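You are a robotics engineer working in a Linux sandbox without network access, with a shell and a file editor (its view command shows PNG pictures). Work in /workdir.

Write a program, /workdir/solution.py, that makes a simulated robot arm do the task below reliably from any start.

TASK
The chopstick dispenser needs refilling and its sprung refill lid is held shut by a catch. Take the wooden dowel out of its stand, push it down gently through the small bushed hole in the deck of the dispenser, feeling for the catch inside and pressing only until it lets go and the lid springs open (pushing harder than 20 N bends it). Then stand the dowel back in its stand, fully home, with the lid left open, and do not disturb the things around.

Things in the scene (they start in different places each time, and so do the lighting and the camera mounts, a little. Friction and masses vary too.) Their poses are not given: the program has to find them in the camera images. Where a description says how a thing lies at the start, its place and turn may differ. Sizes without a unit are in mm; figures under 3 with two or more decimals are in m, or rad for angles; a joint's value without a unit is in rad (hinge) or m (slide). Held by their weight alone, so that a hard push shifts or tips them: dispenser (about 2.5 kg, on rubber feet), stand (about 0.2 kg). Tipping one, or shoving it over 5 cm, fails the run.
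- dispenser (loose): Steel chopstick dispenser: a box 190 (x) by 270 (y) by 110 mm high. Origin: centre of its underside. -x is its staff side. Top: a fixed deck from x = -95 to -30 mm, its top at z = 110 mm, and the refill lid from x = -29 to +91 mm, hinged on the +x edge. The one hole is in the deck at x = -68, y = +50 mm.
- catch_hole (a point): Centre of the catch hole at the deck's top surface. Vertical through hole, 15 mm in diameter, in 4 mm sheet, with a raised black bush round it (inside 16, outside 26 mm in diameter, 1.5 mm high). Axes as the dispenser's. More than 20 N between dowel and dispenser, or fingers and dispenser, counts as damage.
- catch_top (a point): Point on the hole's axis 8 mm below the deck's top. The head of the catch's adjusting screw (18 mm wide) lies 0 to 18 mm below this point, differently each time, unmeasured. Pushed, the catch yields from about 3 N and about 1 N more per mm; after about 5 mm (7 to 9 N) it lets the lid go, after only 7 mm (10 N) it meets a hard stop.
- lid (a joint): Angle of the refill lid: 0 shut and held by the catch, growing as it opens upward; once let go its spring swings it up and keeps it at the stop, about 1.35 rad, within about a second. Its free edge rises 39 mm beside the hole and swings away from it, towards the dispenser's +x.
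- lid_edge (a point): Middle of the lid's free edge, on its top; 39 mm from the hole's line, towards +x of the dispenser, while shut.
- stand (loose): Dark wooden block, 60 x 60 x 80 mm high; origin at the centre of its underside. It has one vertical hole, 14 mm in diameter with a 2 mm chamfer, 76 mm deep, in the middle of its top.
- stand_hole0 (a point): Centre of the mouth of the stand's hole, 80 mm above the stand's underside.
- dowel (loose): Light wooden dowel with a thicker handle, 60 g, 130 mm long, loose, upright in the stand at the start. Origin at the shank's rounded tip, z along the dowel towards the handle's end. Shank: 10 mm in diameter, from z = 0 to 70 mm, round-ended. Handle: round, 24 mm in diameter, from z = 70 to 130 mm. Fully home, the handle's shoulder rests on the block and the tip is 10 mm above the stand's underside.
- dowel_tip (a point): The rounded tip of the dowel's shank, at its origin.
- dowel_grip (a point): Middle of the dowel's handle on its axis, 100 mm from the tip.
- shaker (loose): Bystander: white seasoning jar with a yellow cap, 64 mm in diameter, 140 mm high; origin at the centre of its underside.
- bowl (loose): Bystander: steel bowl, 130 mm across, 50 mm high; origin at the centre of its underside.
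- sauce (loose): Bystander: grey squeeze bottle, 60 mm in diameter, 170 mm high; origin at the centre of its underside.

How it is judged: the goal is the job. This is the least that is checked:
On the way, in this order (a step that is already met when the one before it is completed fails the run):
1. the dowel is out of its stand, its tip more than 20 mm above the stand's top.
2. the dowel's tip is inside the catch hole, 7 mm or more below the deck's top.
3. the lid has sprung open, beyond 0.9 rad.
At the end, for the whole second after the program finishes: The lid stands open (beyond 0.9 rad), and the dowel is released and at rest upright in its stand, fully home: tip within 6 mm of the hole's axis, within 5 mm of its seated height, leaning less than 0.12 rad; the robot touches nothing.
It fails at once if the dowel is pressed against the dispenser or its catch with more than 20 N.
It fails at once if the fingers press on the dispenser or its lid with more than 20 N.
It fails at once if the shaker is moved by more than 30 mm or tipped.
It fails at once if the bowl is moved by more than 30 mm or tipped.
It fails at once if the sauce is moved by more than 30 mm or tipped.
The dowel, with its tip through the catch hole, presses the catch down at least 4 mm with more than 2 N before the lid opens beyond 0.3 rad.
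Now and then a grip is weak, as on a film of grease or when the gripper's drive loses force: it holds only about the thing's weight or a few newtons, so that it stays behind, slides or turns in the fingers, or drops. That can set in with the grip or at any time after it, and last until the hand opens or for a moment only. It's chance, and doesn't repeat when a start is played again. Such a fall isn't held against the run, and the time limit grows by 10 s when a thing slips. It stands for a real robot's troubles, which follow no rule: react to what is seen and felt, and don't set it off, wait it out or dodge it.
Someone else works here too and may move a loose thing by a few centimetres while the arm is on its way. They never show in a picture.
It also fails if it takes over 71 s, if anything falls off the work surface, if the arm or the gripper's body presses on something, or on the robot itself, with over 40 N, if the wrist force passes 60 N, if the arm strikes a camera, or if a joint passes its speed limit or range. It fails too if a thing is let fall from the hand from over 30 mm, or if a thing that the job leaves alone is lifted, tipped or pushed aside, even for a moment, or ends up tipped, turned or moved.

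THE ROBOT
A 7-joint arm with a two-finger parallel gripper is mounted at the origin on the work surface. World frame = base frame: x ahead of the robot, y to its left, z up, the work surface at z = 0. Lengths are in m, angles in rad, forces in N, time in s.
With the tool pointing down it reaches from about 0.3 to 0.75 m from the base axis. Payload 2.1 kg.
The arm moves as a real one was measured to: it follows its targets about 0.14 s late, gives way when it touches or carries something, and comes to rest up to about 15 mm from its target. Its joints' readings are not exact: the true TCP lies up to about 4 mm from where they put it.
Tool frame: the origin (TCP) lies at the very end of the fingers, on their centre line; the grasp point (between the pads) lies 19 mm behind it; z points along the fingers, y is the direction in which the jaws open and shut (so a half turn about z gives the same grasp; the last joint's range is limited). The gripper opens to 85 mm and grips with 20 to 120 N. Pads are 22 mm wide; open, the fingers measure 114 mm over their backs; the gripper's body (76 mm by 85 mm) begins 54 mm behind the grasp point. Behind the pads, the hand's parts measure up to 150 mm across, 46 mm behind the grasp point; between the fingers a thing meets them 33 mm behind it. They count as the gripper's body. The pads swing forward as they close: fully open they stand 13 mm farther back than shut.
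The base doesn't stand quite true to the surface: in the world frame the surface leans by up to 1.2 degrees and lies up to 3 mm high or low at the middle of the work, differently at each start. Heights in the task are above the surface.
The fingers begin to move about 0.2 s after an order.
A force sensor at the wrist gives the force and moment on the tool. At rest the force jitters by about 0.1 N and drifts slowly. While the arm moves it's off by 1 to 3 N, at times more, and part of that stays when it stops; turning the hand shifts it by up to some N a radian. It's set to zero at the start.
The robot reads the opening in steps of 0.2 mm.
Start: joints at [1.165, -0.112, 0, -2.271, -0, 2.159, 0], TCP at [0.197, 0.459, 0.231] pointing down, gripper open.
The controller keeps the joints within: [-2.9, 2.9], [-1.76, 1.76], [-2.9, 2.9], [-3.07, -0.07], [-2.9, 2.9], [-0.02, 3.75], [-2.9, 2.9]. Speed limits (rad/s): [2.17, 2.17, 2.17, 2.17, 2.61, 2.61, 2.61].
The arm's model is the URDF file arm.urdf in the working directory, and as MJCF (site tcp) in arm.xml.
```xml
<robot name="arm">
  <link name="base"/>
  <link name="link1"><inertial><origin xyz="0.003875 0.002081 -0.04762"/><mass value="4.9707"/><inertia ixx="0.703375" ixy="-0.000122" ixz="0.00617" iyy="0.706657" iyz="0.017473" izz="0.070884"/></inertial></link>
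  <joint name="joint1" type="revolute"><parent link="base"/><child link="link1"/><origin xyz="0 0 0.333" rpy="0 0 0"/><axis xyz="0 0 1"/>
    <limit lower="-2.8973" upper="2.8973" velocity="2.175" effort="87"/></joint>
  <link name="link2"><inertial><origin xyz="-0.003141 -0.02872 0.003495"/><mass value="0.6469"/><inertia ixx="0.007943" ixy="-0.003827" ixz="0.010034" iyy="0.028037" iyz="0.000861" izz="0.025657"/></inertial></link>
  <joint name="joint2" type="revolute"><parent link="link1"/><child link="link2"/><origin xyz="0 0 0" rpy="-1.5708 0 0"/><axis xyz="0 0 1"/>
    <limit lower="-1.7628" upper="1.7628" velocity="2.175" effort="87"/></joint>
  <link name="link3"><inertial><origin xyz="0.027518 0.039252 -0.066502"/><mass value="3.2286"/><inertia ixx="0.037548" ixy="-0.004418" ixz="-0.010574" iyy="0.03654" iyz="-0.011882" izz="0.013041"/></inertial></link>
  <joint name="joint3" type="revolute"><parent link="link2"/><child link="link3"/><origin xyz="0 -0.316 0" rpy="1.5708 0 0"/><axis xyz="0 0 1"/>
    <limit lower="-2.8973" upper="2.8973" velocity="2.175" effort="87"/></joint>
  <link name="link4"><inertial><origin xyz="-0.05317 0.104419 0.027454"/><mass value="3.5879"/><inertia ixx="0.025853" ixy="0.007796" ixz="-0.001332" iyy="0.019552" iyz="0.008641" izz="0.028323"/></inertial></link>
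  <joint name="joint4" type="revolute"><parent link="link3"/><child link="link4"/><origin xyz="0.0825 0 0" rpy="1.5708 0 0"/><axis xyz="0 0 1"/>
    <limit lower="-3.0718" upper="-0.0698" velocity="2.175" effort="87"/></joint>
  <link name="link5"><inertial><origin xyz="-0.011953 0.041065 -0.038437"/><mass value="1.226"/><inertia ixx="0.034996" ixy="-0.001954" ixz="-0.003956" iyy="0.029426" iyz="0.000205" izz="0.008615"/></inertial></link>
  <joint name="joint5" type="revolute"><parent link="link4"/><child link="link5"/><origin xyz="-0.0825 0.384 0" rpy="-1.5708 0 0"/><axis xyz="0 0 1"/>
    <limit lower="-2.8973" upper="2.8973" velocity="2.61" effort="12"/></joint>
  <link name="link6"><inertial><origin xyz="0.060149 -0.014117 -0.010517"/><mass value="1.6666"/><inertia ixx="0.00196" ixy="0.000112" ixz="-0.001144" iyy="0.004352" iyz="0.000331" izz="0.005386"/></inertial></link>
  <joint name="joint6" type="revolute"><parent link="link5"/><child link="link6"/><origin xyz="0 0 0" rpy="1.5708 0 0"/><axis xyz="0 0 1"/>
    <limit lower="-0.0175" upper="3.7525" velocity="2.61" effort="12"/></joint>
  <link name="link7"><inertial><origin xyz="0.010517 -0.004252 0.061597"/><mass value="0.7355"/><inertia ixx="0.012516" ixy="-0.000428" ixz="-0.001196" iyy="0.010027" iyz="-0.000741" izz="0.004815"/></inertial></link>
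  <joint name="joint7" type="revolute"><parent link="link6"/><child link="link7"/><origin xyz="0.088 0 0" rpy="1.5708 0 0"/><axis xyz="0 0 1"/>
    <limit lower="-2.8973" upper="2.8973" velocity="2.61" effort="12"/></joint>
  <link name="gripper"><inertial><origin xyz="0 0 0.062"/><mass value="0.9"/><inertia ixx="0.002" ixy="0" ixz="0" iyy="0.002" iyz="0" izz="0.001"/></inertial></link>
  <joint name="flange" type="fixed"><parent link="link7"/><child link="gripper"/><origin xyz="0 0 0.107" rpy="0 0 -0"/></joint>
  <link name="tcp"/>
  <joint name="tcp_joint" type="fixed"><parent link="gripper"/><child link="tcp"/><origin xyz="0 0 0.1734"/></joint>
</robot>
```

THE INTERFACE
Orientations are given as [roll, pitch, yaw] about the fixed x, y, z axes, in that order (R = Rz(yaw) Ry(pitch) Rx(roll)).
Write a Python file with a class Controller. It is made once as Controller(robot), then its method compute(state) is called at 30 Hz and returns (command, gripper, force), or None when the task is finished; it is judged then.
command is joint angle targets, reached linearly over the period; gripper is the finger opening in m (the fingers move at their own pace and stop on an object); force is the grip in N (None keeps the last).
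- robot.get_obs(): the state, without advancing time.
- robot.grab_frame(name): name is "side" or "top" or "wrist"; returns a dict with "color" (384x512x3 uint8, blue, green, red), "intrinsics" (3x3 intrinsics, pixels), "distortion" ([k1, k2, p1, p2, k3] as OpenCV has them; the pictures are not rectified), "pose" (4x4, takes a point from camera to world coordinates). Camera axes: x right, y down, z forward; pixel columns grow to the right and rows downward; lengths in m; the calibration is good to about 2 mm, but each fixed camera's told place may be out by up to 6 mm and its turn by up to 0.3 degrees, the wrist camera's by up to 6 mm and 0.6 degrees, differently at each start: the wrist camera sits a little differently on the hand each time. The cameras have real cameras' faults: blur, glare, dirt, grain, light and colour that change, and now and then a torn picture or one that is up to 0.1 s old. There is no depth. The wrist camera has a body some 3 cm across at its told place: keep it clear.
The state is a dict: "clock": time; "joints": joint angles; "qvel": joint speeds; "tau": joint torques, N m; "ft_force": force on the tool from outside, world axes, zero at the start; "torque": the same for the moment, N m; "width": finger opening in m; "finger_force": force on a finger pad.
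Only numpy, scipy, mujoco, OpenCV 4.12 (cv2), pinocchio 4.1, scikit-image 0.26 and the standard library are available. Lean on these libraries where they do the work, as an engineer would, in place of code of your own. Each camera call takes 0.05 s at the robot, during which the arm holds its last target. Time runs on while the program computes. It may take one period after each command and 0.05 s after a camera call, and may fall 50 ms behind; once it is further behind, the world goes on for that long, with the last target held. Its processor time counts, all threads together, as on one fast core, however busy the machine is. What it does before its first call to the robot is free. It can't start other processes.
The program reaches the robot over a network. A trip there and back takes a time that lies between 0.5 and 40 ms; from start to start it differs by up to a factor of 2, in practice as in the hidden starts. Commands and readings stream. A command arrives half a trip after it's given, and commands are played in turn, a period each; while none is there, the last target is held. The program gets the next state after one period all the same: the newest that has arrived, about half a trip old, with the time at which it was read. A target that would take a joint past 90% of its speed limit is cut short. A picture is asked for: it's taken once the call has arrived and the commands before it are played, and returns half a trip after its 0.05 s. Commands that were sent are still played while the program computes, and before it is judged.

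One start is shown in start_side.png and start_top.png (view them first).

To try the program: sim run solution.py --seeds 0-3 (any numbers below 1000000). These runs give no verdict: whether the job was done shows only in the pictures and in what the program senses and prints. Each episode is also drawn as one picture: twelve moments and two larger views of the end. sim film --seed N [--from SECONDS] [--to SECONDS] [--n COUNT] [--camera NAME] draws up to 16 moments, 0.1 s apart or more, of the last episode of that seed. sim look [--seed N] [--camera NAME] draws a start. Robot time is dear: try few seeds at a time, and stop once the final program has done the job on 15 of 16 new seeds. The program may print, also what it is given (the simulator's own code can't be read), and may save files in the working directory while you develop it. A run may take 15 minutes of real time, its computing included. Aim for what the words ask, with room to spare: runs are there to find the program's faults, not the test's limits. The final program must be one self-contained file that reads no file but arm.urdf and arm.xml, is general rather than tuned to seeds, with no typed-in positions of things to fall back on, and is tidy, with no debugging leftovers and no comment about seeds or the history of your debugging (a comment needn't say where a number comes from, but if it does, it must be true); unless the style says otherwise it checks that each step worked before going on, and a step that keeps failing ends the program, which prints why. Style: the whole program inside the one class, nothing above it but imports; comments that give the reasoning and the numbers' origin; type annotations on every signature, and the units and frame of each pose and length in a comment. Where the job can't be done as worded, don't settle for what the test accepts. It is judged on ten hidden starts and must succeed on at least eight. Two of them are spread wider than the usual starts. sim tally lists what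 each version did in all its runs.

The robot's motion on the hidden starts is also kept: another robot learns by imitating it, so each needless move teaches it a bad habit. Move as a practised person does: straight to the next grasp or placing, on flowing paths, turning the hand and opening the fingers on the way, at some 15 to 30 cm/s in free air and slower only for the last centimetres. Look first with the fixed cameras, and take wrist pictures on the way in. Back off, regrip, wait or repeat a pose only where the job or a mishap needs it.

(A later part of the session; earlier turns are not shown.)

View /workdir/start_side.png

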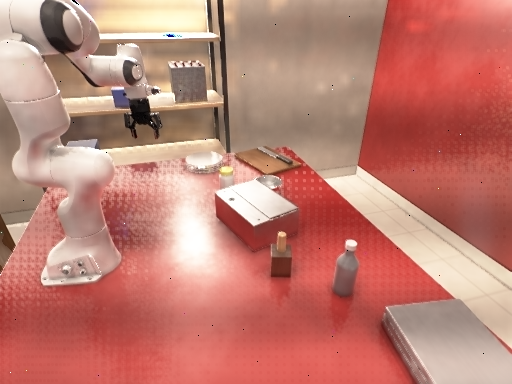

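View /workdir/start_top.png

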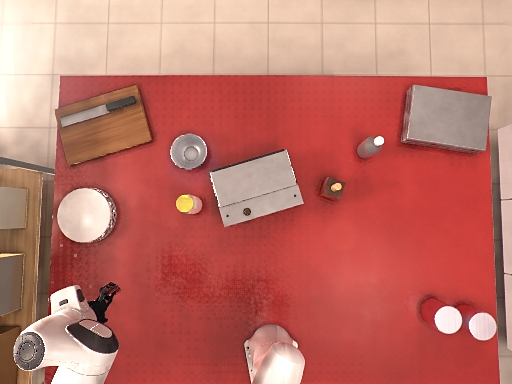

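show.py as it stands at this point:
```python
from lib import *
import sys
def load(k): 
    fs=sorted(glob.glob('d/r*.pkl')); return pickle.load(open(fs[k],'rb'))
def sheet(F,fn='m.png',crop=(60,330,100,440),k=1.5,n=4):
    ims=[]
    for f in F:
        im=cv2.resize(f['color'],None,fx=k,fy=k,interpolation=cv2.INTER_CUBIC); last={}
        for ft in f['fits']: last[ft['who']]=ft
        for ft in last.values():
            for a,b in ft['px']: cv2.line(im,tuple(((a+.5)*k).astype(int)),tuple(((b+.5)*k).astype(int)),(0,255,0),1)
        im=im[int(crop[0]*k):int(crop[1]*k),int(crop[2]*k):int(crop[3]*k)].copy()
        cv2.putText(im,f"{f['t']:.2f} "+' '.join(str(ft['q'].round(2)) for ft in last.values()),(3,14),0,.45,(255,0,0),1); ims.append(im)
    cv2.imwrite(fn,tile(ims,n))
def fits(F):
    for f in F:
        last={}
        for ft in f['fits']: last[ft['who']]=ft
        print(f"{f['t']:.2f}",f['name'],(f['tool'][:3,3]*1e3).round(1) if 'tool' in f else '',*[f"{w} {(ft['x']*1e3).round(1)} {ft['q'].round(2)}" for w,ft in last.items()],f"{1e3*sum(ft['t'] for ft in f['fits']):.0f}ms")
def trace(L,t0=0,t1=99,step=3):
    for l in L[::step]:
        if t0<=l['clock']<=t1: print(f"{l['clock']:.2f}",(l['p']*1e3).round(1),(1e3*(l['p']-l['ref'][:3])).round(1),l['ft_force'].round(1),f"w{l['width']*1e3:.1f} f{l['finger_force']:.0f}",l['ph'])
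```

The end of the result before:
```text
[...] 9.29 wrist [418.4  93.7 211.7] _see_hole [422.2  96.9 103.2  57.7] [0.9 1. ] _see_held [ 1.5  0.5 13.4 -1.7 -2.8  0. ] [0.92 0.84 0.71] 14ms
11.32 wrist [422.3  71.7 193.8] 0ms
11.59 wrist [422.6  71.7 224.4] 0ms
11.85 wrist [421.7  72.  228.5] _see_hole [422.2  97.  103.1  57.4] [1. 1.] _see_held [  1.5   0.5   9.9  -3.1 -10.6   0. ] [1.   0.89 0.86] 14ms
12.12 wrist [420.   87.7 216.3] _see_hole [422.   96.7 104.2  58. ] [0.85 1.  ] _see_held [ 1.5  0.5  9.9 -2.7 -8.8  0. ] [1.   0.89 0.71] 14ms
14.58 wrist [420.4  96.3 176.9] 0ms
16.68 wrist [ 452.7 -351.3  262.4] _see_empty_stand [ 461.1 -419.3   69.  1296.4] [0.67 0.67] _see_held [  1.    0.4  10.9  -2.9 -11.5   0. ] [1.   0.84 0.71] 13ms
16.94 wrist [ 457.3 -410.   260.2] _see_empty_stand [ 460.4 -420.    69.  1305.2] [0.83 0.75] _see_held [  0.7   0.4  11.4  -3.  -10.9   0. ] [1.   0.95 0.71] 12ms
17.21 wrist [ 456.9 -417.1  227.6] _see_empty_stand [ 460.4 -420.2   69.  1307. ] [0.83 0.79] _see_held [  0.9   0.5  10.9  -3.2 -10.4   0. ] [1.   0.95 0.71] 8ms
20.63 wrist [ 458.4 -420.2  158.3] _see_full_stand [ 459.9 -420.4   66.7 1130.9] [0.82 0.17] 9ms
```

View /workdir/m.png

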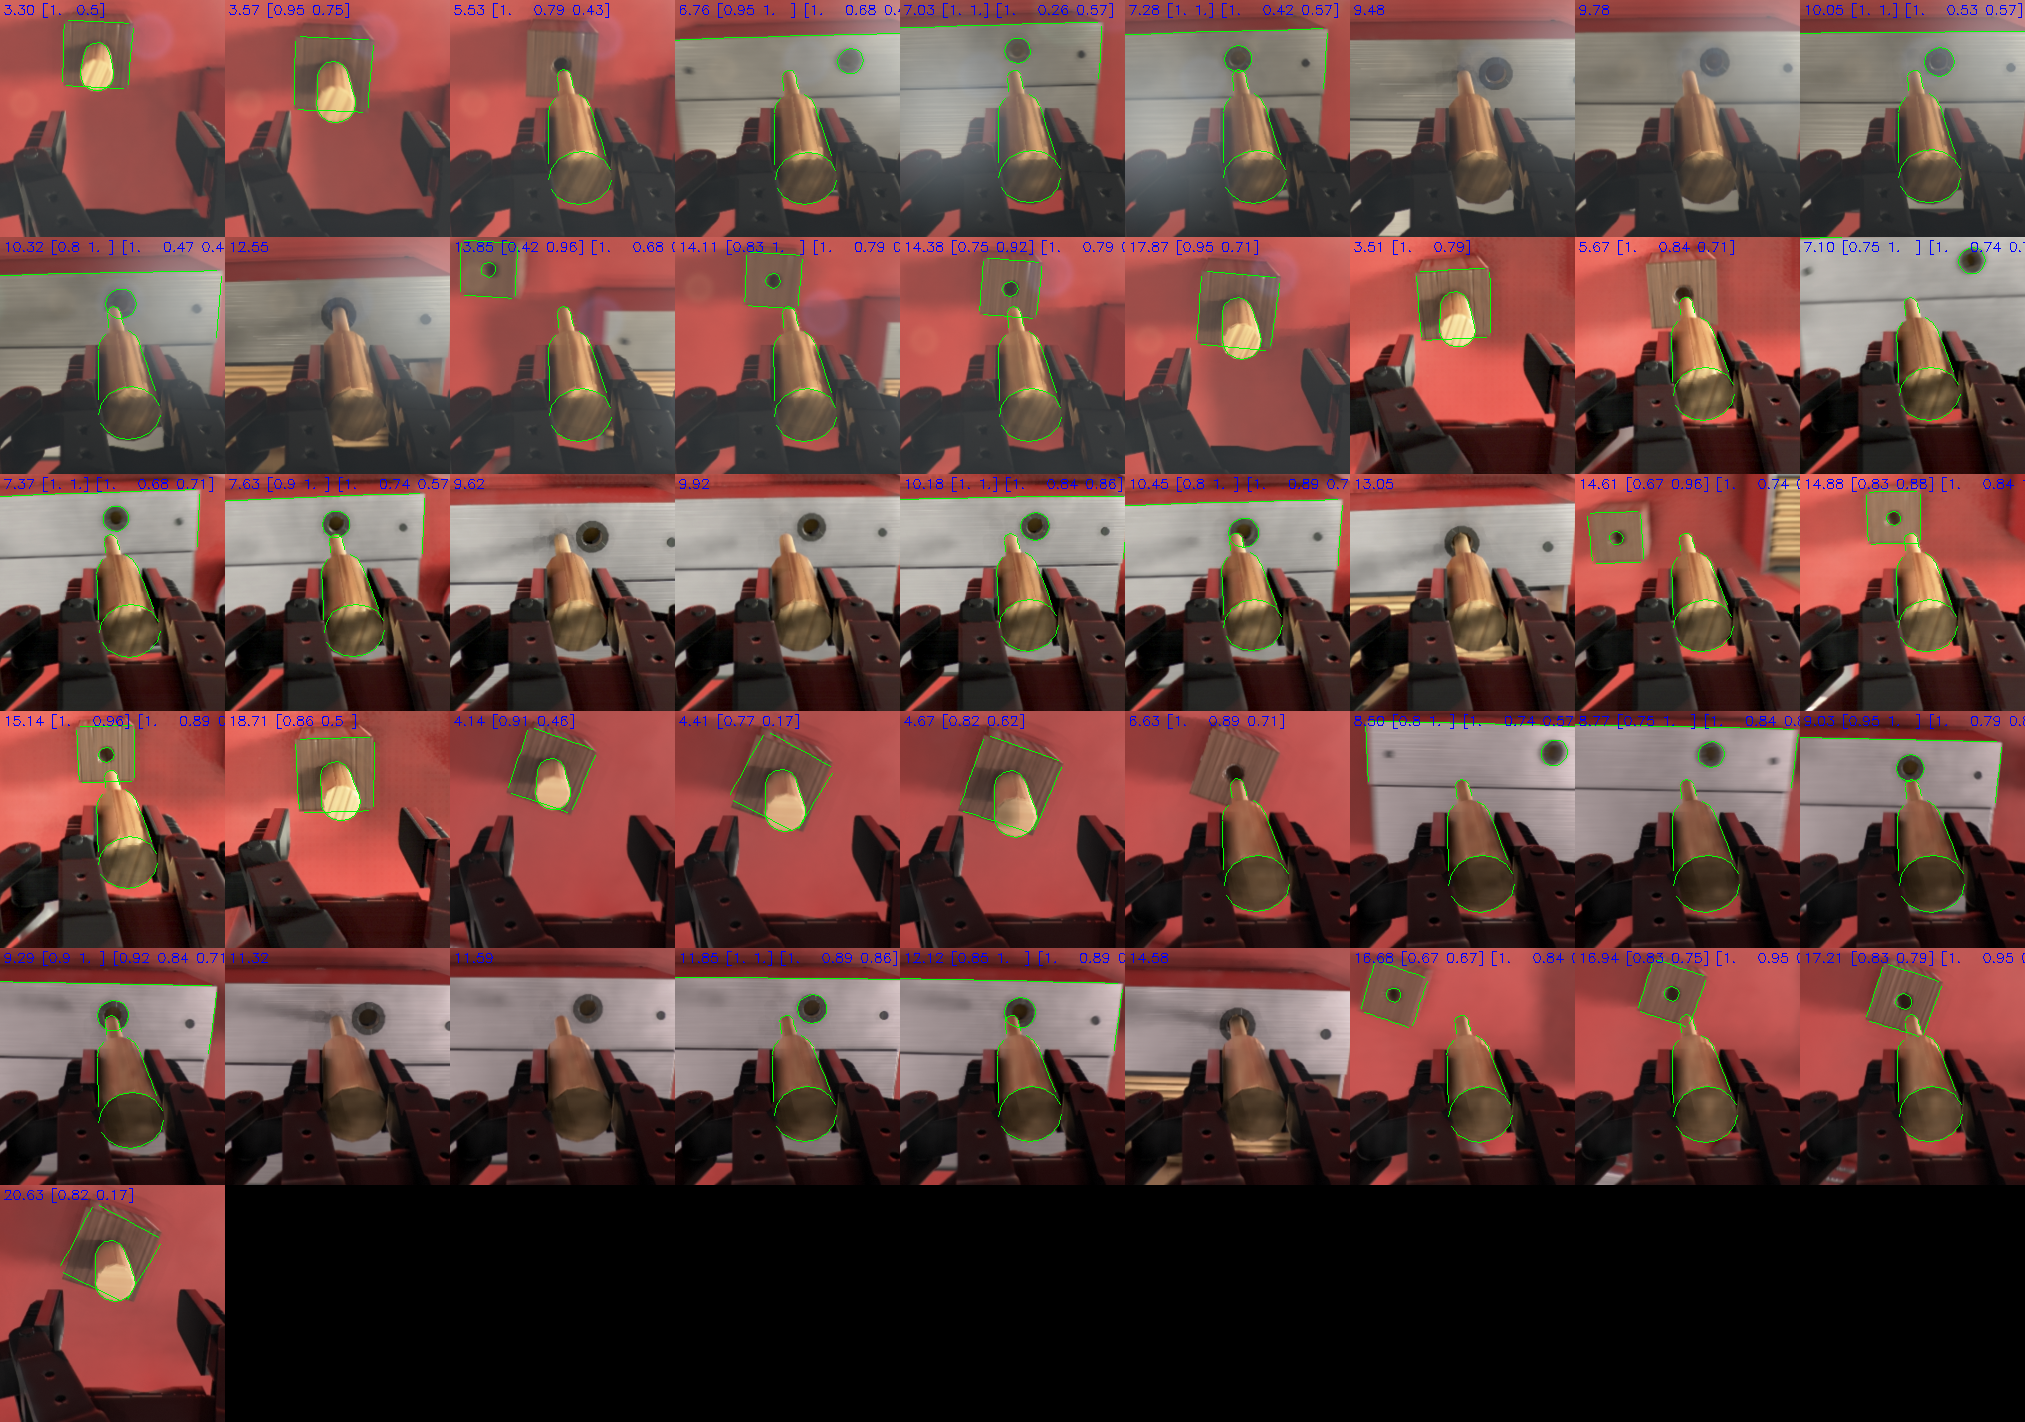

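```bash
cd /workdir; python -c "
from show import *
for k in (-3,-2,-1):
  L,F=load(k)
  print([ (round(l['p'][2]*1e3,1)) for l in L if '_close' in l['ph']][-1], [ (round(l['p'][2]*1e3,1)) for l in L if '_let_go' in l['ph']][0], [round(l['width']*1e3,1) for l in L[160::40]])
L,F=load(-1); trace(L,4.2,6.5,2); trace(L,12,21,2)
G=[f for f in F if 8.9<f['t']<12]
cv2.imwrite('m.png',tile([cv2.resize(f['color'][180:384,230:370],None,fx=2.8,fy=2.8,interpolation=cv2.INTER_CUBIC) for f in G],5))"
```

View /workdir/m.png

```text
86.8 86.9 [22.7, 22.7, 22.7, 22.7, 22.7, 22.7, 22.7, 22.7, 54.9]
96.0 99.7 [22.7, 22.7, 22.7, 22.7, 22.7, 22.7, 22.7, 22.7, 22.7, 54.9]
83.1 87.0 [22.7, 22.7, 22.7, 22.7, 22.7, 22.7, 22.7, 22.7, 22.7, 22.7, 54.9]
4.21 [ 457.  -414.3  168.6] [-1.3  3.2  5.7] [ 1.6 -0.8 -0.5] w54.9 f0 _take/_home_in
4.28 [ 456.7 -415.3  161.4] [-1.6  2.9  4.1] [ 0.9 -1.  -0.2] w54.9 f0 _take/_home_in
4.41 [ 456.9 -417.5  151.4] [-1.7  2.   1.8] [ 0.5 -1.1 -0.5] w54.9 f0 _take/_home_in
4.47 [ 457.  -418.3  148. ] [-1.7  1.6  0. ] [ 0.1 -0.9 -0.2] w54.9 f0 _take/_home_in
4.54 [ 457.2 -418.7  146.5] [-1.5  1.4 -1.1] [ 0.1 -1.  -0.8] w54.9 f0 _take/_home_in
4.67 [ 458.  -419.4  147.5] [-0.8  0.7  0. ] [ 0.1 -1.1  0.1] w54.9 f0 _take/_move
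4.74 [ 458.3 -419.6  147.9] [-0.4  0.3  1.7] [ 0.3 -1.2  0.1] w54.9 f0 _take/_move
4.81 [ 458.3 -419.7  147.3] [-0.5  0.3  4.5] [ 0.2 -0.9  0.2] w54.9 f0 _take/_move
4.88 [ 458.4 -419.7  144.8] [-0.5  0.2  7.5] [ 0.5 -0.3  0.8] w54.9 f0 _take/_move
4.94 [ 458.5 -419.8  139.4] [-0.4  0.1  9.4] [-0.4 -0.9  0.4] w54.9 f0 _take/_move
5.01 [ 458.5 -419.9  131.5] [-0.4 -0.   9.5] [ 0.7 -1.2  0.3] w54.9 f0 _take/_move
5.08 [ 458.5 -419.9  122.5] [-0.4 -0.   8.5] [ 1.3 -2.1 -0. ] w54.9 f0 _take/_move
5.14 [ 458.6 -419.9  113.5] [-0.3 -0.   7.5] [ 0.3 -1.2 -0.1] w54.9 f0 _take/_move
5.21 [ 458.7 -420.   105.1] [-0.2 -0.1  7. ] [-0.1 -1.9 -0.6] w54.9 f0 _take/_wait
5.28 [ 458.8 -420.1   97.5] [-0.1 -0.3  6.3] [ 0.7 -1.4 -0.9] w54.9 f0 _take/_wait
5.34 [ 459.  -420.3   90.8] [ 0.1 -0.4  4.8] [ 0.2 -1.2 -0.5] w54.9 f0 _take/_close/_wait
5.41 [ 459.1 -420.4   86. ] [ 0.2 -0.5  2.8] [ 0.4 -1.2 -0.8] w54.9 f0 _take/_close/_wait
5.47 [ 459.1 -420.4   83.6] [ 0.2 -0.5  1.5] [ 0.3 -1.1 -1.2] w54.9 f0 _take/_close/_wait
5.54 [ 459.1 -420.4   83.3] [ 0.2 -0.5  1.3] [ 0.7 -1.4 -0. ] w54.9 f0 _take/_close/_wait
5.61 [ 459.2 -420.5   83.3] [ 0.3 -0.6  1.3] [ 0.4 -1.2 -0. ] w48.0 f0 _take/_close
5.67 [ 459.2 -420.5   83.3] [ 0.3 -0.6  1.3] [ 0.4 -1.3 -0.1] w37.9 f0 _take/_close
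5.74 [ 459.1 -420.4   83.2] [ 0.2 -0.5  1.2] [ 0.4 -1.1 -0.1] w27.9 f0 _take/_close
5.81 [ 459.2 -420.5   83.5] [ 0.3 -0.6  1.5] [ 0.3 -0.9  0.1] w22.7 f59 _take/_move
5.88 [ 459.2 -420.4   83.3] [ 0.3 -0.6  1. ] [-0.  -0.8  1.4] w22.7 f59 _take/_move
5.94 [ 459.2 -420.5   83.4] [ 0.3 -0.6 -0.9] [ 0.4 -1.1 -0.2] w22.7 f59 _take/_move
6.01 [ 459.3 -420.6   84.1] [ 0.4 -0.7 -5.4] [ 0.  -1.3 -1.9] w22.7 f59 _take/_move
6.08 [ 459.1 -420.4   87.3] [  0.2  -0.6 -11.2] [ 0.4 -1.5 -2.6] w22.7 f59 _take/_move
6.14 [ 458.8 -420.1   94.7] [ -0.1  -0.2 -15.8] [ 0.1 -2.1 -2.5] w22.7 f59 _take/_move
6.21 [ 458.5 -419.9  106.4] [ -0.4   0.  -17.3] [-0.3 -1.7 -1.1] w22.7 f59 _take/_move
6.28 [ 458.5 -419.8  120.7] [ -0.4   0.  -16.3] [ 0.  -0.1 -1.4] w22.7 f59 _take/_move
6.34 [ 458.6 -419.9  135.6] [ -0.3  -0.  -14.7] [-0.3 -0.9 -1.1] w22.7 f59 _take/_move
6.41 [ 458.6 -419.9  150.1] [ -0.3  -0.1 -13.6] [ 1.6 -0.1 -1.3] w22.7 f59 _take/_move
6.47 [ 458.5 -419.9  163.7] [ -0.4  -0.  -13.3] [ 0.3 -1.7 -0.4] w22.7 f59 _take/_move
12.12 [419.2  93.3 212.1] [-0.7 -1.9  2.2] [ 0.4  0.  -0.8] w22.7 f59 _trip_catch/_lower_into/_lower_into
12.18 [418.5  97.5 209.1] [-1.2  1.1  0.1] [-0.3 -0.8 -1.1] w22.7 f59 _trip_catch/_lower_into/_lower_into
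12.25 [418.4  98.6 208.1] [-1.3  2.1 -0.3] [ 0.1 -0.9 -0.8] w22.7 f59 _trip_catch/_lower_into/_lower_into
12.32 [418.6  97.7 208.1] [-1.   1.3  0.7] [ 0.1 -0.9 -0.8] w22.7 f59 _trip_catch/_lower_into/_lower_into
12.38 [419.1  96.6 207.9] [-0.6  0.2  2.1] [ 0.2 -1.1 -0.6] w22.7 f59 _trip_catch/_lower_into/_lower_into
12.45 [419.5  95.9 207.1] [-0.1 -0.4  3.1] [ 0.6 -1.5 -0.6] w22.7 f59 _trip_catch/_lower_into/_lower_into
12.52 [419.7  95.8 205.5] [ 0.1 -0.5  3.5] [ 0.3 -1.2 -0.4] w22.7 f59 _trip_catch/_lower_into/_lower_into
12.58 [419.8  95.8 203.4] [ 0.2 -0.5  3.3] [ 0.2 -0.8 -1.1] w22.7 f59 _trip_catch/_lower_into/_lower_into
12.65 [419.8  95.8 201. ] [ 0.2 -0.5  2.9] [ 0.4 -1.5 -0.6] w22.7 f59 _trip_catch/_lower_into/_lower_into
12.72 [419.8  95.8 198.5] [ 0.2 -0.5  2.5] [ 0.4 -0.6 -0.6] w22.7 f59 _trip_catch/_lower_into/_lower_into
12.78 [419.8  95.8 196.2] [ 0.1 -0.5  2.2] [ 0.3 -1.2 -0.8] w22.7 f59 _trip_catch/_lower_into/_lower_into
12.85 [419.8  95.8 194. ] [ 0.2 -0.5  2. ] [ 0.1 -1.3 -1. ] w22.7 f59 _trip_catch/_lower_into/_lower_into
12.92 [419.8  95.8 192. ] [ 0.2 -0.5  2. ] [ 0.9 -0.9 -0.9] w22.7 f59 _trip_catch/_lower_into/_lower_into
12.98 [419.9  95.8 190.1] [ 0.3 -0.5  2.1] [ 0.6 -1.  -0.8] w22.7 f59 _trip_catch/_lower_into/_lower_into
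13.05 [419.9  95.8 188.3] [ 0.3 -0.5  2.3] [ 0.5 -1.3 -0.8] w22.7 f59 _trip_catch/_lower_into/_lower_into
13.12 [419.9  95.8 186.4] [ 0.3 -0.5  2.4] [ 0.1 -1.3 -0.8] w22.7 f59 _trip_catch/_lower_into/_lower_into
13.18 [419.9  95.8 184.6] [ 0.3 -0.5  2.5] [ 0.3 -1.1 -0.9] w22.7 f59 _trip_catch/_lower_into/_lower_into
13.25 [419.8  95.8 182.6] [ 0.2 -0.5  2.6] [-0.  -1.4 -0.9] w22.7 f59 _trip_catch/_lower_into/_lower_into
13.32 [419.8  95.8 180.7] [ 0.2 -0.5  2.6] [-0.2 -1.6 -0.3] w22.7 f59 _trip_catch/_lower_into/_lower_into
13.38 [419.8  95.8 178.7] [ 0.1 -0.5  2.6] [ 0.4 -1.5 -0.3] w22.7 f59 _trip_catch/_lower_into/_lower_into
13.45 [419.7  95.8 176.6] [ 0.1 -0.5  2.6] [ 0.4 -1.3 -0.6] w22.7 f59 _trip_catch/_lower_into/_lower_into
13.52 [419.7  95.8 174.6] [ 0.1 -0.5  2.5] [ 0.3 -1.5 -1.2] w22.7 f59 _trip_catch/_lower_into/_lower_into
13.58 [420.   95.9 173. ] [ 0.4 -0.5  1.9] [-0.7 -1.6  1.9] w22.7 f59 _trip_catch/_press
13.65 [420.1  95.9 172.6] [ 0.5 -0.4  1.6] [-0.9 -1.7  1.8] w22.7 f59 _trip_catch/_press
13.72 [420.1  96.  172.6] [ 0.5 -0.4  1.7] [ 0.  -1.3  2.4] w22.7 f59 _trip_catch/_press
13.78 [420.1  96.  172.5] [ 0.5 -0.3  1.9] [ 0.1 -1.7  2.9] w22.7 f59 _trip_catch/_press
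13.85 [420.1  96.  172.4] [ 0.5 -0.3  2.3] [ 0.  -1.8  3.4] w22.7 f59 _trip_catch/_press
13.92 [420.1  96.  171.9] [ 0.4 -0.3  2.4] [ 0.1 -1.5  3.8] w22.7 f59 _trip_catch/_press
13.98 [420.1  96.  171.2] [ 0.4 -0.3  2.5] [-0.3 -1.5  4.5] w22.7 f59 _trip_catch/_press
14.05 [420.1  96.  170.4] [ 0.4 -0.3  2.4] [-0.5 -1.4  5.4] w22.7 f59 _trip_catch/_press
14.12 [420.   96.  169.7] [ 0.4 -0.3  2.4] [-0.4 -1.5  5.8] w22.7 f59 _trip_catch/_press
14.18 [420.1  96.  169. ] [ 0.4 -0.3  2.4] [-0.  -1.5  5.6] w22.7 f59 _trip_catch/_press
14.25 [419.6  96.  167.2] [ 0.  -0.3  0.6] [-0.2 -1.   6.6] w22.7 f59 _trip_catch
14.32 [420.5  96.3 167.4] [ 0.9 -0.   0. ] [-1.8 -2.2  7.5] w22.7 f59 _trip_catch
14.38 [420.8  96.4 168.9] [ 1.2  0.  -1. ] [-1.4 -1.5  5.5] w22.7 f59 _trip_catch
14.45 [420.8  96.4 171.8] [ 1.1  0.  -3.5] [-0.7 -1.   2.3] w22.7 f59 _trip_catch
14.58 [419.9  96.2 181.8] [  0.3  -0.2 -10.8] [ 0.5 -1.7 -0.8] w22.7 f59 _trip_catch
14.65 [419.6  96.1 188. ] [ -0.1  -0.2 -13.7] [ 0.6 -1.9 -1.6] w22.7 f59 _trip_catch
14.72 [418.7  95.9 195.3] [ -0.9  -0.4 -14.2] [-0.8 -1.2 -0.6] w22.7 f59 _put_back/_home_in
14.78 [418.8  95.9 203.4] [ -0.8  -0.3 -13.5] [ 0.2 -1.4 -0.8] w22.7 f59 _put_back/_home_in
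14.85 [419.6  96.1 211.4] [ -0.1   1.2 -13.3] [-0.4 -2.3 -0.7] w22.7 f59 _put_back/_home_in
14.92 [420.3  95.9 219.9] [  0.2   5.7 -12.5] [-0.2 -0.8 -1.6] w22.7 f59 _put_back/_home_in
14.98 [420.8  92.8 228.7] [ 0.  12.7 -9.8] [ 0.3  1.2 -1. ] w22.7 f59 _put_back/_home_in
15.05 [421.5  83.9 236.3] [-0.4 18.7 -6. ] [-0.7  0.5 -0. ] w22.7 f59 _put_back/_home_in
15.12 [422.4  68.6 240.8] [-0.7 21.1 -3. ] [0.9 1.4 1.7] w22.7 f59 _put_back/_home_in
15.18 [423.7  48.8 242.5] [-0.7 19.9 -2.2] [0.9 0.2 1.1] w22.7 f59 _put_back/_home_in
15.25 [425.   28.1 242.8] [-0.7 17.8 -2.7] [-0.7 -1.9 -1.1] w22.7 f59 _put_back/_home_in
15.32 [426.1   8.6 243.1] [-1.  16.9 -3.2] [-0.5 -1.6 -1.2] w22.7 f59 _put_back/_home_in
15.38 [426.7  -9.6 243.9] [-1.7 17.3 -3.3] [ 1.3 -0.4 -0.9] w22.7 f59 _put_back/_home_in
15.45 [427.6 -27.1 245.1] [-2.1 18.4 -3. ] [-0.9 -0.8 -0.1] w22.7 f59 _put_back/_home_in
15.52 [428.9 -44.5 246.6] [-2.2 19.6 -2.4] [ 1.2 -1.  -1. ] w22.7 f59 _put_back/_home_in
15.58 [430.4 -62.3 248.1] [-2.  20.4 -1.7] [-0.  -0.3 -1.5] w22.7 f59 _put_back/_home_in
15.65 [432.  -80.5 249.6] [-1.8 20.8 -1. ] [ 1.9 -0.2  0.2] w22.7 f59 _put_back/_home_in
15.72 [433.5 -99.1 250.8] [-1.6 20.8 -0.7] [ 1.2 -1.3 -0.6] w22.7 f59 _put_back/_home_in
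15.78 [ 435.  -117.9  251.7] [-1.4 20.6 -0.5] [ 0.7 -1.2 -1.5] w22.7 f59 _put_back/_home_in
15.85 [ 436.5 -136.6  252.5] [-1.2 20.5 -0.7] [-0.4 -1.4 -2.1] w22.7 f59 _put_back/_home_in
15.92 [ 438.  -155.2  253.1] [-1.  20.5 -0.9] [-0.1 -1.5 -1.8] w22.7 f59 _put_back/_home_in
15.98 [ 439.5 -173.8  253.7] [-0.9 20.5 -1.2] [ 1.5 -2.9 -1.6] w22.7 f59 _put_back/_home_in
16.05 [ 441.  -192.2  254.3] [-0.8 20.7 -1.4] [-0.9 -1.4 -2.1] w22.7 f59 _put_back/_home_in
16.12 [ 442.4 -210.6  255.1] [-0.7 20.9 -1.5] [-0.8 -0.6 -2.4] w22.7 f59 _put_back/_home_in
16.18 [ 443.8 -229.1  255.9] [-0.6 21.  -1.5] [ 1.  -2.4 -1. ] w22.7 f59 _put_back/_home_in
16.25 [ 445.1 -247.5  256.9] [-0.6 21.2 -1.3] [ 0.8 -1.5  0.7] w22.7 f59 _put_back/_home_in
16.32 [ 446.4 -265.9  257.9] [-0.6 21.4 -1.2] [ 0.4 -2.  -0.6] w22.7 f59 _put_back/_home_in
16.38 [ 447.7 -284.4  258.9] [-0.6 21.5 -1. ] [-0.1 -1.4 -0.1] w22.7 f59 _put_back/_home_in
16.45 [ 449.1 -302.8  259.9] [-0.6 21.7 -0.9] [ 0.1 -0.7 -1.1] w22.7 f59 _put_back/_home_in
16.52 [ 450.4 -321.3  260.8] [-0.6 21.8 -0.8] [-0.6 -1.9 -1. ] w22.7 f59 _put_back/_home_in
16.58 [ 451.8 -339.8  261.8] [-0.5 21.9 -0.7] [ 0.1 -0.9  0.1] w22.7 f59 _put_back/_home_in
16.71 [ 454.3 -373.6  263.1] [-0.4 21.1 -0.3] [ 0.4 -4.1  1.3] w22.7 f59 _put_back/_home_in
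16.77 [ 455.5 -389.4  263.1] [-0.2 18.6  1.2] [ 0.8 -2.3 -1.1] w22.7 f59 _put_back/_home_in
16.84 [ 456.8 -403.4  262.1] [ 0.4 12.6  4.6] [ 1.7 -1.3 -0.5] w22.7 f59 _put_back/_home_in
16.98 [ 456.7 -416.7  251.8] [-0.4  3.3 10.1] [-0.2 -1.8 -1.1] w22.7 f59 _put_back/_home_in
17.04 [ 457.  -417.6  244.3] [-0.4  2.4 11.9] [ 1.  -2.1  1.8] w22.7 f59 _put_back/_home_in
17.11 [ 457.1 -417.2  234.3] [-0.5  2.8 11.2] [ 1.1 -0.6  0.3] w22.7 f59 _put_back/_home_in
17.24 [ 456.5 -416.9  213.7] [-1.5  3.1  9.2] [ 0.2 -1.8 -2.9] w22.7 f59 _put_back/_home_in
17.31 [ 456.6 -417.1  204.9] [-1.6  3.   9.7] [ 0.5 -1.6 -1.4] w22.7 f59 _put_back/_lower_into/_lower_into
17.38 [ 457.  -417.7  195.7] [-1.3  2.6  9.1] [ 1.  -2.1 -0.8] w22.7 f59 _put_back/_lower_into/_lower_into
17.44 [ 457.3 -418.1  186.4] [-1.1  2.3  6.7] [-0.2 -1.3 -2. ] w22.7 f59 _put_back/_lower_into/_lower_into
17.51 [ 457.4 -418.5  178.4] [-1.1  2.   3.5] [ 0.3 -1.2 -2.6] w22.7 f59 _put_back/_lower_into/_lower_into
17.57 [ 457.5 -418.8  172.8] [-1.   1.7  0.9] [-0.1 -0.8 -1.6] w22.7 f59 _put_back/_lower_into/_lower_into
17.64 [ 457.7 -419.1  169.7] [-0.8  1.5 -0. ] [ 0.4 -1.3 -1.5] w22.7 f59 _put_back/_lower_into/_lower_into
17.71 [ 457.9 -419.3  168.5] [-0.6  1.2  0.7] [ 0.8 -1.  -0.7] w22.7 f59 _put_back/_lower_into/_lower_into
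17.77 [ 458.2 -419.6  167.8] [-0.3  1.   2. ] [ 0.7 -0.9 -0.5] w22.7 f59 _put_back/_lower_into/_lower_into
17.84 [ 458.4 -419.7  166.8] [-0.1  0.8  2.8] [ 0.  -0.7 -0.6] w22.7 f59 _put_back/_lower_into/_lower_into
17.91 [ 458.5 -419.8  165.5] [-0.   0.7  3.2] [-0.1 -1.1 -0.9] w22.7 f59 _put_back/_lower_into/_lower_into
17.98 [ 458.5 -419.8  163.8] [-0.   0.7  3.3] [ 0.5 -1.1 -0.6] w22.7 f59 _put_back/_lower_into/_lower_into
18.04 [ 458.4 -419.8  161.9] [-0.1  0.7  3.2] [ 0.1 -1.5 -0.5] w22.7 f59 _put_back/_lower_into/_lower_into
18.11 [ 458.5 -419.8  159.7] [-0.   0.8  2.9] [-0.1 -1.4 -1. ] w22.7 f59 _put_back/_lower_into/_lower_into
18.18 [ 458.5 -419.8  157.3] [-0.   0.7  2.5] [ 1.  -1.8 -0.7] w22.7 f59 _put_back/_lower_into/_lower_into
18.24 [ 458.6 -419.9  154.9] [0.1 0.6 2.3] [ 1.  -1.1 -0.8] w22.7 f59 _put_back/_lower_into/_lower_into
18.31 [ 458.6 -420.1  152.4] [0.1 0.5 2.8] [ 0.6 -0.7 -0. ] w22.7 f59 _put_back/_lower_into/_lower_into
18.38 [ 458.7 -420.2  149.7] [0.2 0.3 3.8] [-0.  -0.9 -0.3] w22.7 f59 _put_back/_lower_into/_lower_into
18.44 [ 458.8 -420.3  146.1] [0.3 0.2 5. ] [ 0.2 -0.6 -0.1] w22.7 f59 _put_back/_lower_into/_lower_into
18.51 [ 458.8 -420.4  141.6] [0.3 0.2 5.6] [ 1.2 -1.2  0.2] w22.7 f59 _put_back/_lower_into/_lower_into
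18.57 [ 458.8 -420.4  136.4] [0.3 0.2 5.7] [ 0.7 -1.  -0.7] w22.7 f59 _put_back/_lower_into/_lower_into
18.64 [ 458.8 -420.3  131. ] [0.3 0.2 5.6] [ 0.2 -1.  -0.5] w22.7 f59 _put_back/_lower_into/_lower_into
18.71 [ 458.8 -420.4  125.6] [0.3 0.2 5.6] [ 0.1 -0.8 -1.6] w22.7 f59 _put_back/_lower_into/_lower_into
18.77 [ 458.8 -420.4  120.4] [0.3 0.2 5.7] [ 0.2 -1.3 -1.1] w22.7 f59 _put_back/_lower_into/_lower_into
18.84 [ 458.8 -420.4  115.3] [0.3 0.1 5.9] [-0.3 -1.3 -0.8] w22.7 f59 _put_back/_lower_into/_lower_into
18.91 [ 458.8 -420.5  110.2] [0.3 0.1 5.9] [ 0.9 -0.8 -0.8] w22.7 f59 _put_back/_lower_into/_lower_into
18.98 [ 458.8 -420.5  105.3] [0.3 0.1 5.5] [ 0.4 -1.  -0.4] w22.7 f59 _put_back/_lower_into/_lower_into
19.04 [ 458.8 -420.5  100.7] [0.3 0.1 4.5] [ 0.4 -0.9 -1.2] w22.7 f59 _put_back/_lower_into/_lower_into
19.11 [ 458.8 -420.5   97.1] [0.3 0.1 3.5] [ 0.2 -1.1 -1.2] w22.7 f59 _put_back/_lower_into/_lower_into
19.18 [ 458.8 -420.4   94.5] [0.3 0.1 3. ] [ 0.2 -1.5 -1. ] w22.7 f59 _put_back/_lower_into/_lower_into
19.24 [ 458.8 -420.5   92.6] [0.3 0.1 3.1] [ 0.4 -1.4 -0.6] w22.7 f59 _put_back/_lower_into/_lower_into
19.31 [ 458.8 -420.5   90.8] [0.3 0.1 3.4] [ 0.5 -1.4 -0.8] w22.7 f59 _put_back/_lower_into/_lower_into
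19.38 [ 458.7 -420.5   89. ] [0.2 0.  3.5] [ 0.2 -1.6 -0.5] w22.7 f59 _put_back/_lower_into/_lower_into
19.44 [ 458.8 -420.6   87. ] [ 0.3 -0.   2.5] [-3.1  2.  16.6] w22.7 f61 _put_back/_let_go/_wait
19.51 [ 459.1 -420.8   87.3] [ 0.6 -0.3  2.7] [ 0.3 -1.2 -0.6] w22.7 f59 _put_back/_let_go/_wait
19.57 [ 459.1 -420.8   87.3] [ 0.5 -0.3  2.2] [ 0.4 -1.1  2.1] w22.7 f59 _put_back/_let_go/_wait
19.64 [ 459.1 -420.8   87.2] [ 0.4 -0.3  1.5] [ 0.2 -1.1  1.6] w22.7 f59 _put_back/_let_go/_wait
19.71 [ 459.1 -420.8   87.2] [ 0.4 -0.3  0.9] [ 0.4 -1.3  0.2] w29.9 f0 _put_back/_let_go/_move
19.77 [ 459.1 -420.8   87.2] [ 0.3 -0.3  0.1] [ 0.3 -1.4 -0.2] w39.7 f0 _put_back/_let_go/_move
19.84 [ 459.1 -420.8   87.3] [ 0.3 -0.3 -1.9] [ 0.4 -1.2 -0.1] w49.7 f0 _put_back/_let_go/_move
19.91 [ 459.1 -420.9   87.8] [ 0.3 -0.3 -6. ] [ 0.1 -1.2 -0.9] w54.9 f0 _put_back/_let_go/_move
19.98 [ 459.  -420.8   90.9] [  0.3  -0.2 -11. ] [-0.5 -1.4 -1.3] w54.9 f0 _put_back/_let_go/_move
20.04 [ 459.  -420.8   98.1] [  0.2  -0.2 -14.6] [-0.2 -1.1 -1.7] w54.9 f0 _put_back/_let_go/_move
20.11 [ 459.1 -420.9  109.2] [  0.3  -0.3 -15.3] [ 0.3 -2.2 -2.3] w54.9 f0 _wait
20.18 [ 459.3 -421.   122.6] [  0.5  -0.5 -13.6] [ 0.4 -1.7 -2. ] w54.9 f0 _wait
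20.24 [ 459.4 -421.1  136.1] [  0.6  -0.6 -10.3] [ 0.4 -1.6  0.1] w54.9 f0 _wait
20.31 [ 459.3 -421.   147.7] [ 0.5 -0.5 -6. ] [-0.7 -0.5  0.1] w54.9 f0 _wait
20.38 [ 459.1 -420.8  155.7] [ 0.3 -0.3 -1.9] [ 0.1 -1.4  1.6] w54.9 f0 _wait
20.44 [ 458.8 -420.6  159.1] [ 0.  -0.   0.3] [ 0.1 -1.3  1.1] w54.9 f0 _wait
20.51 [ 458.6 -420.4  159.1] [-0.2  0.2  0.1] [ 0.2 -1.3  0.1] w54.9 f0 _wait
```

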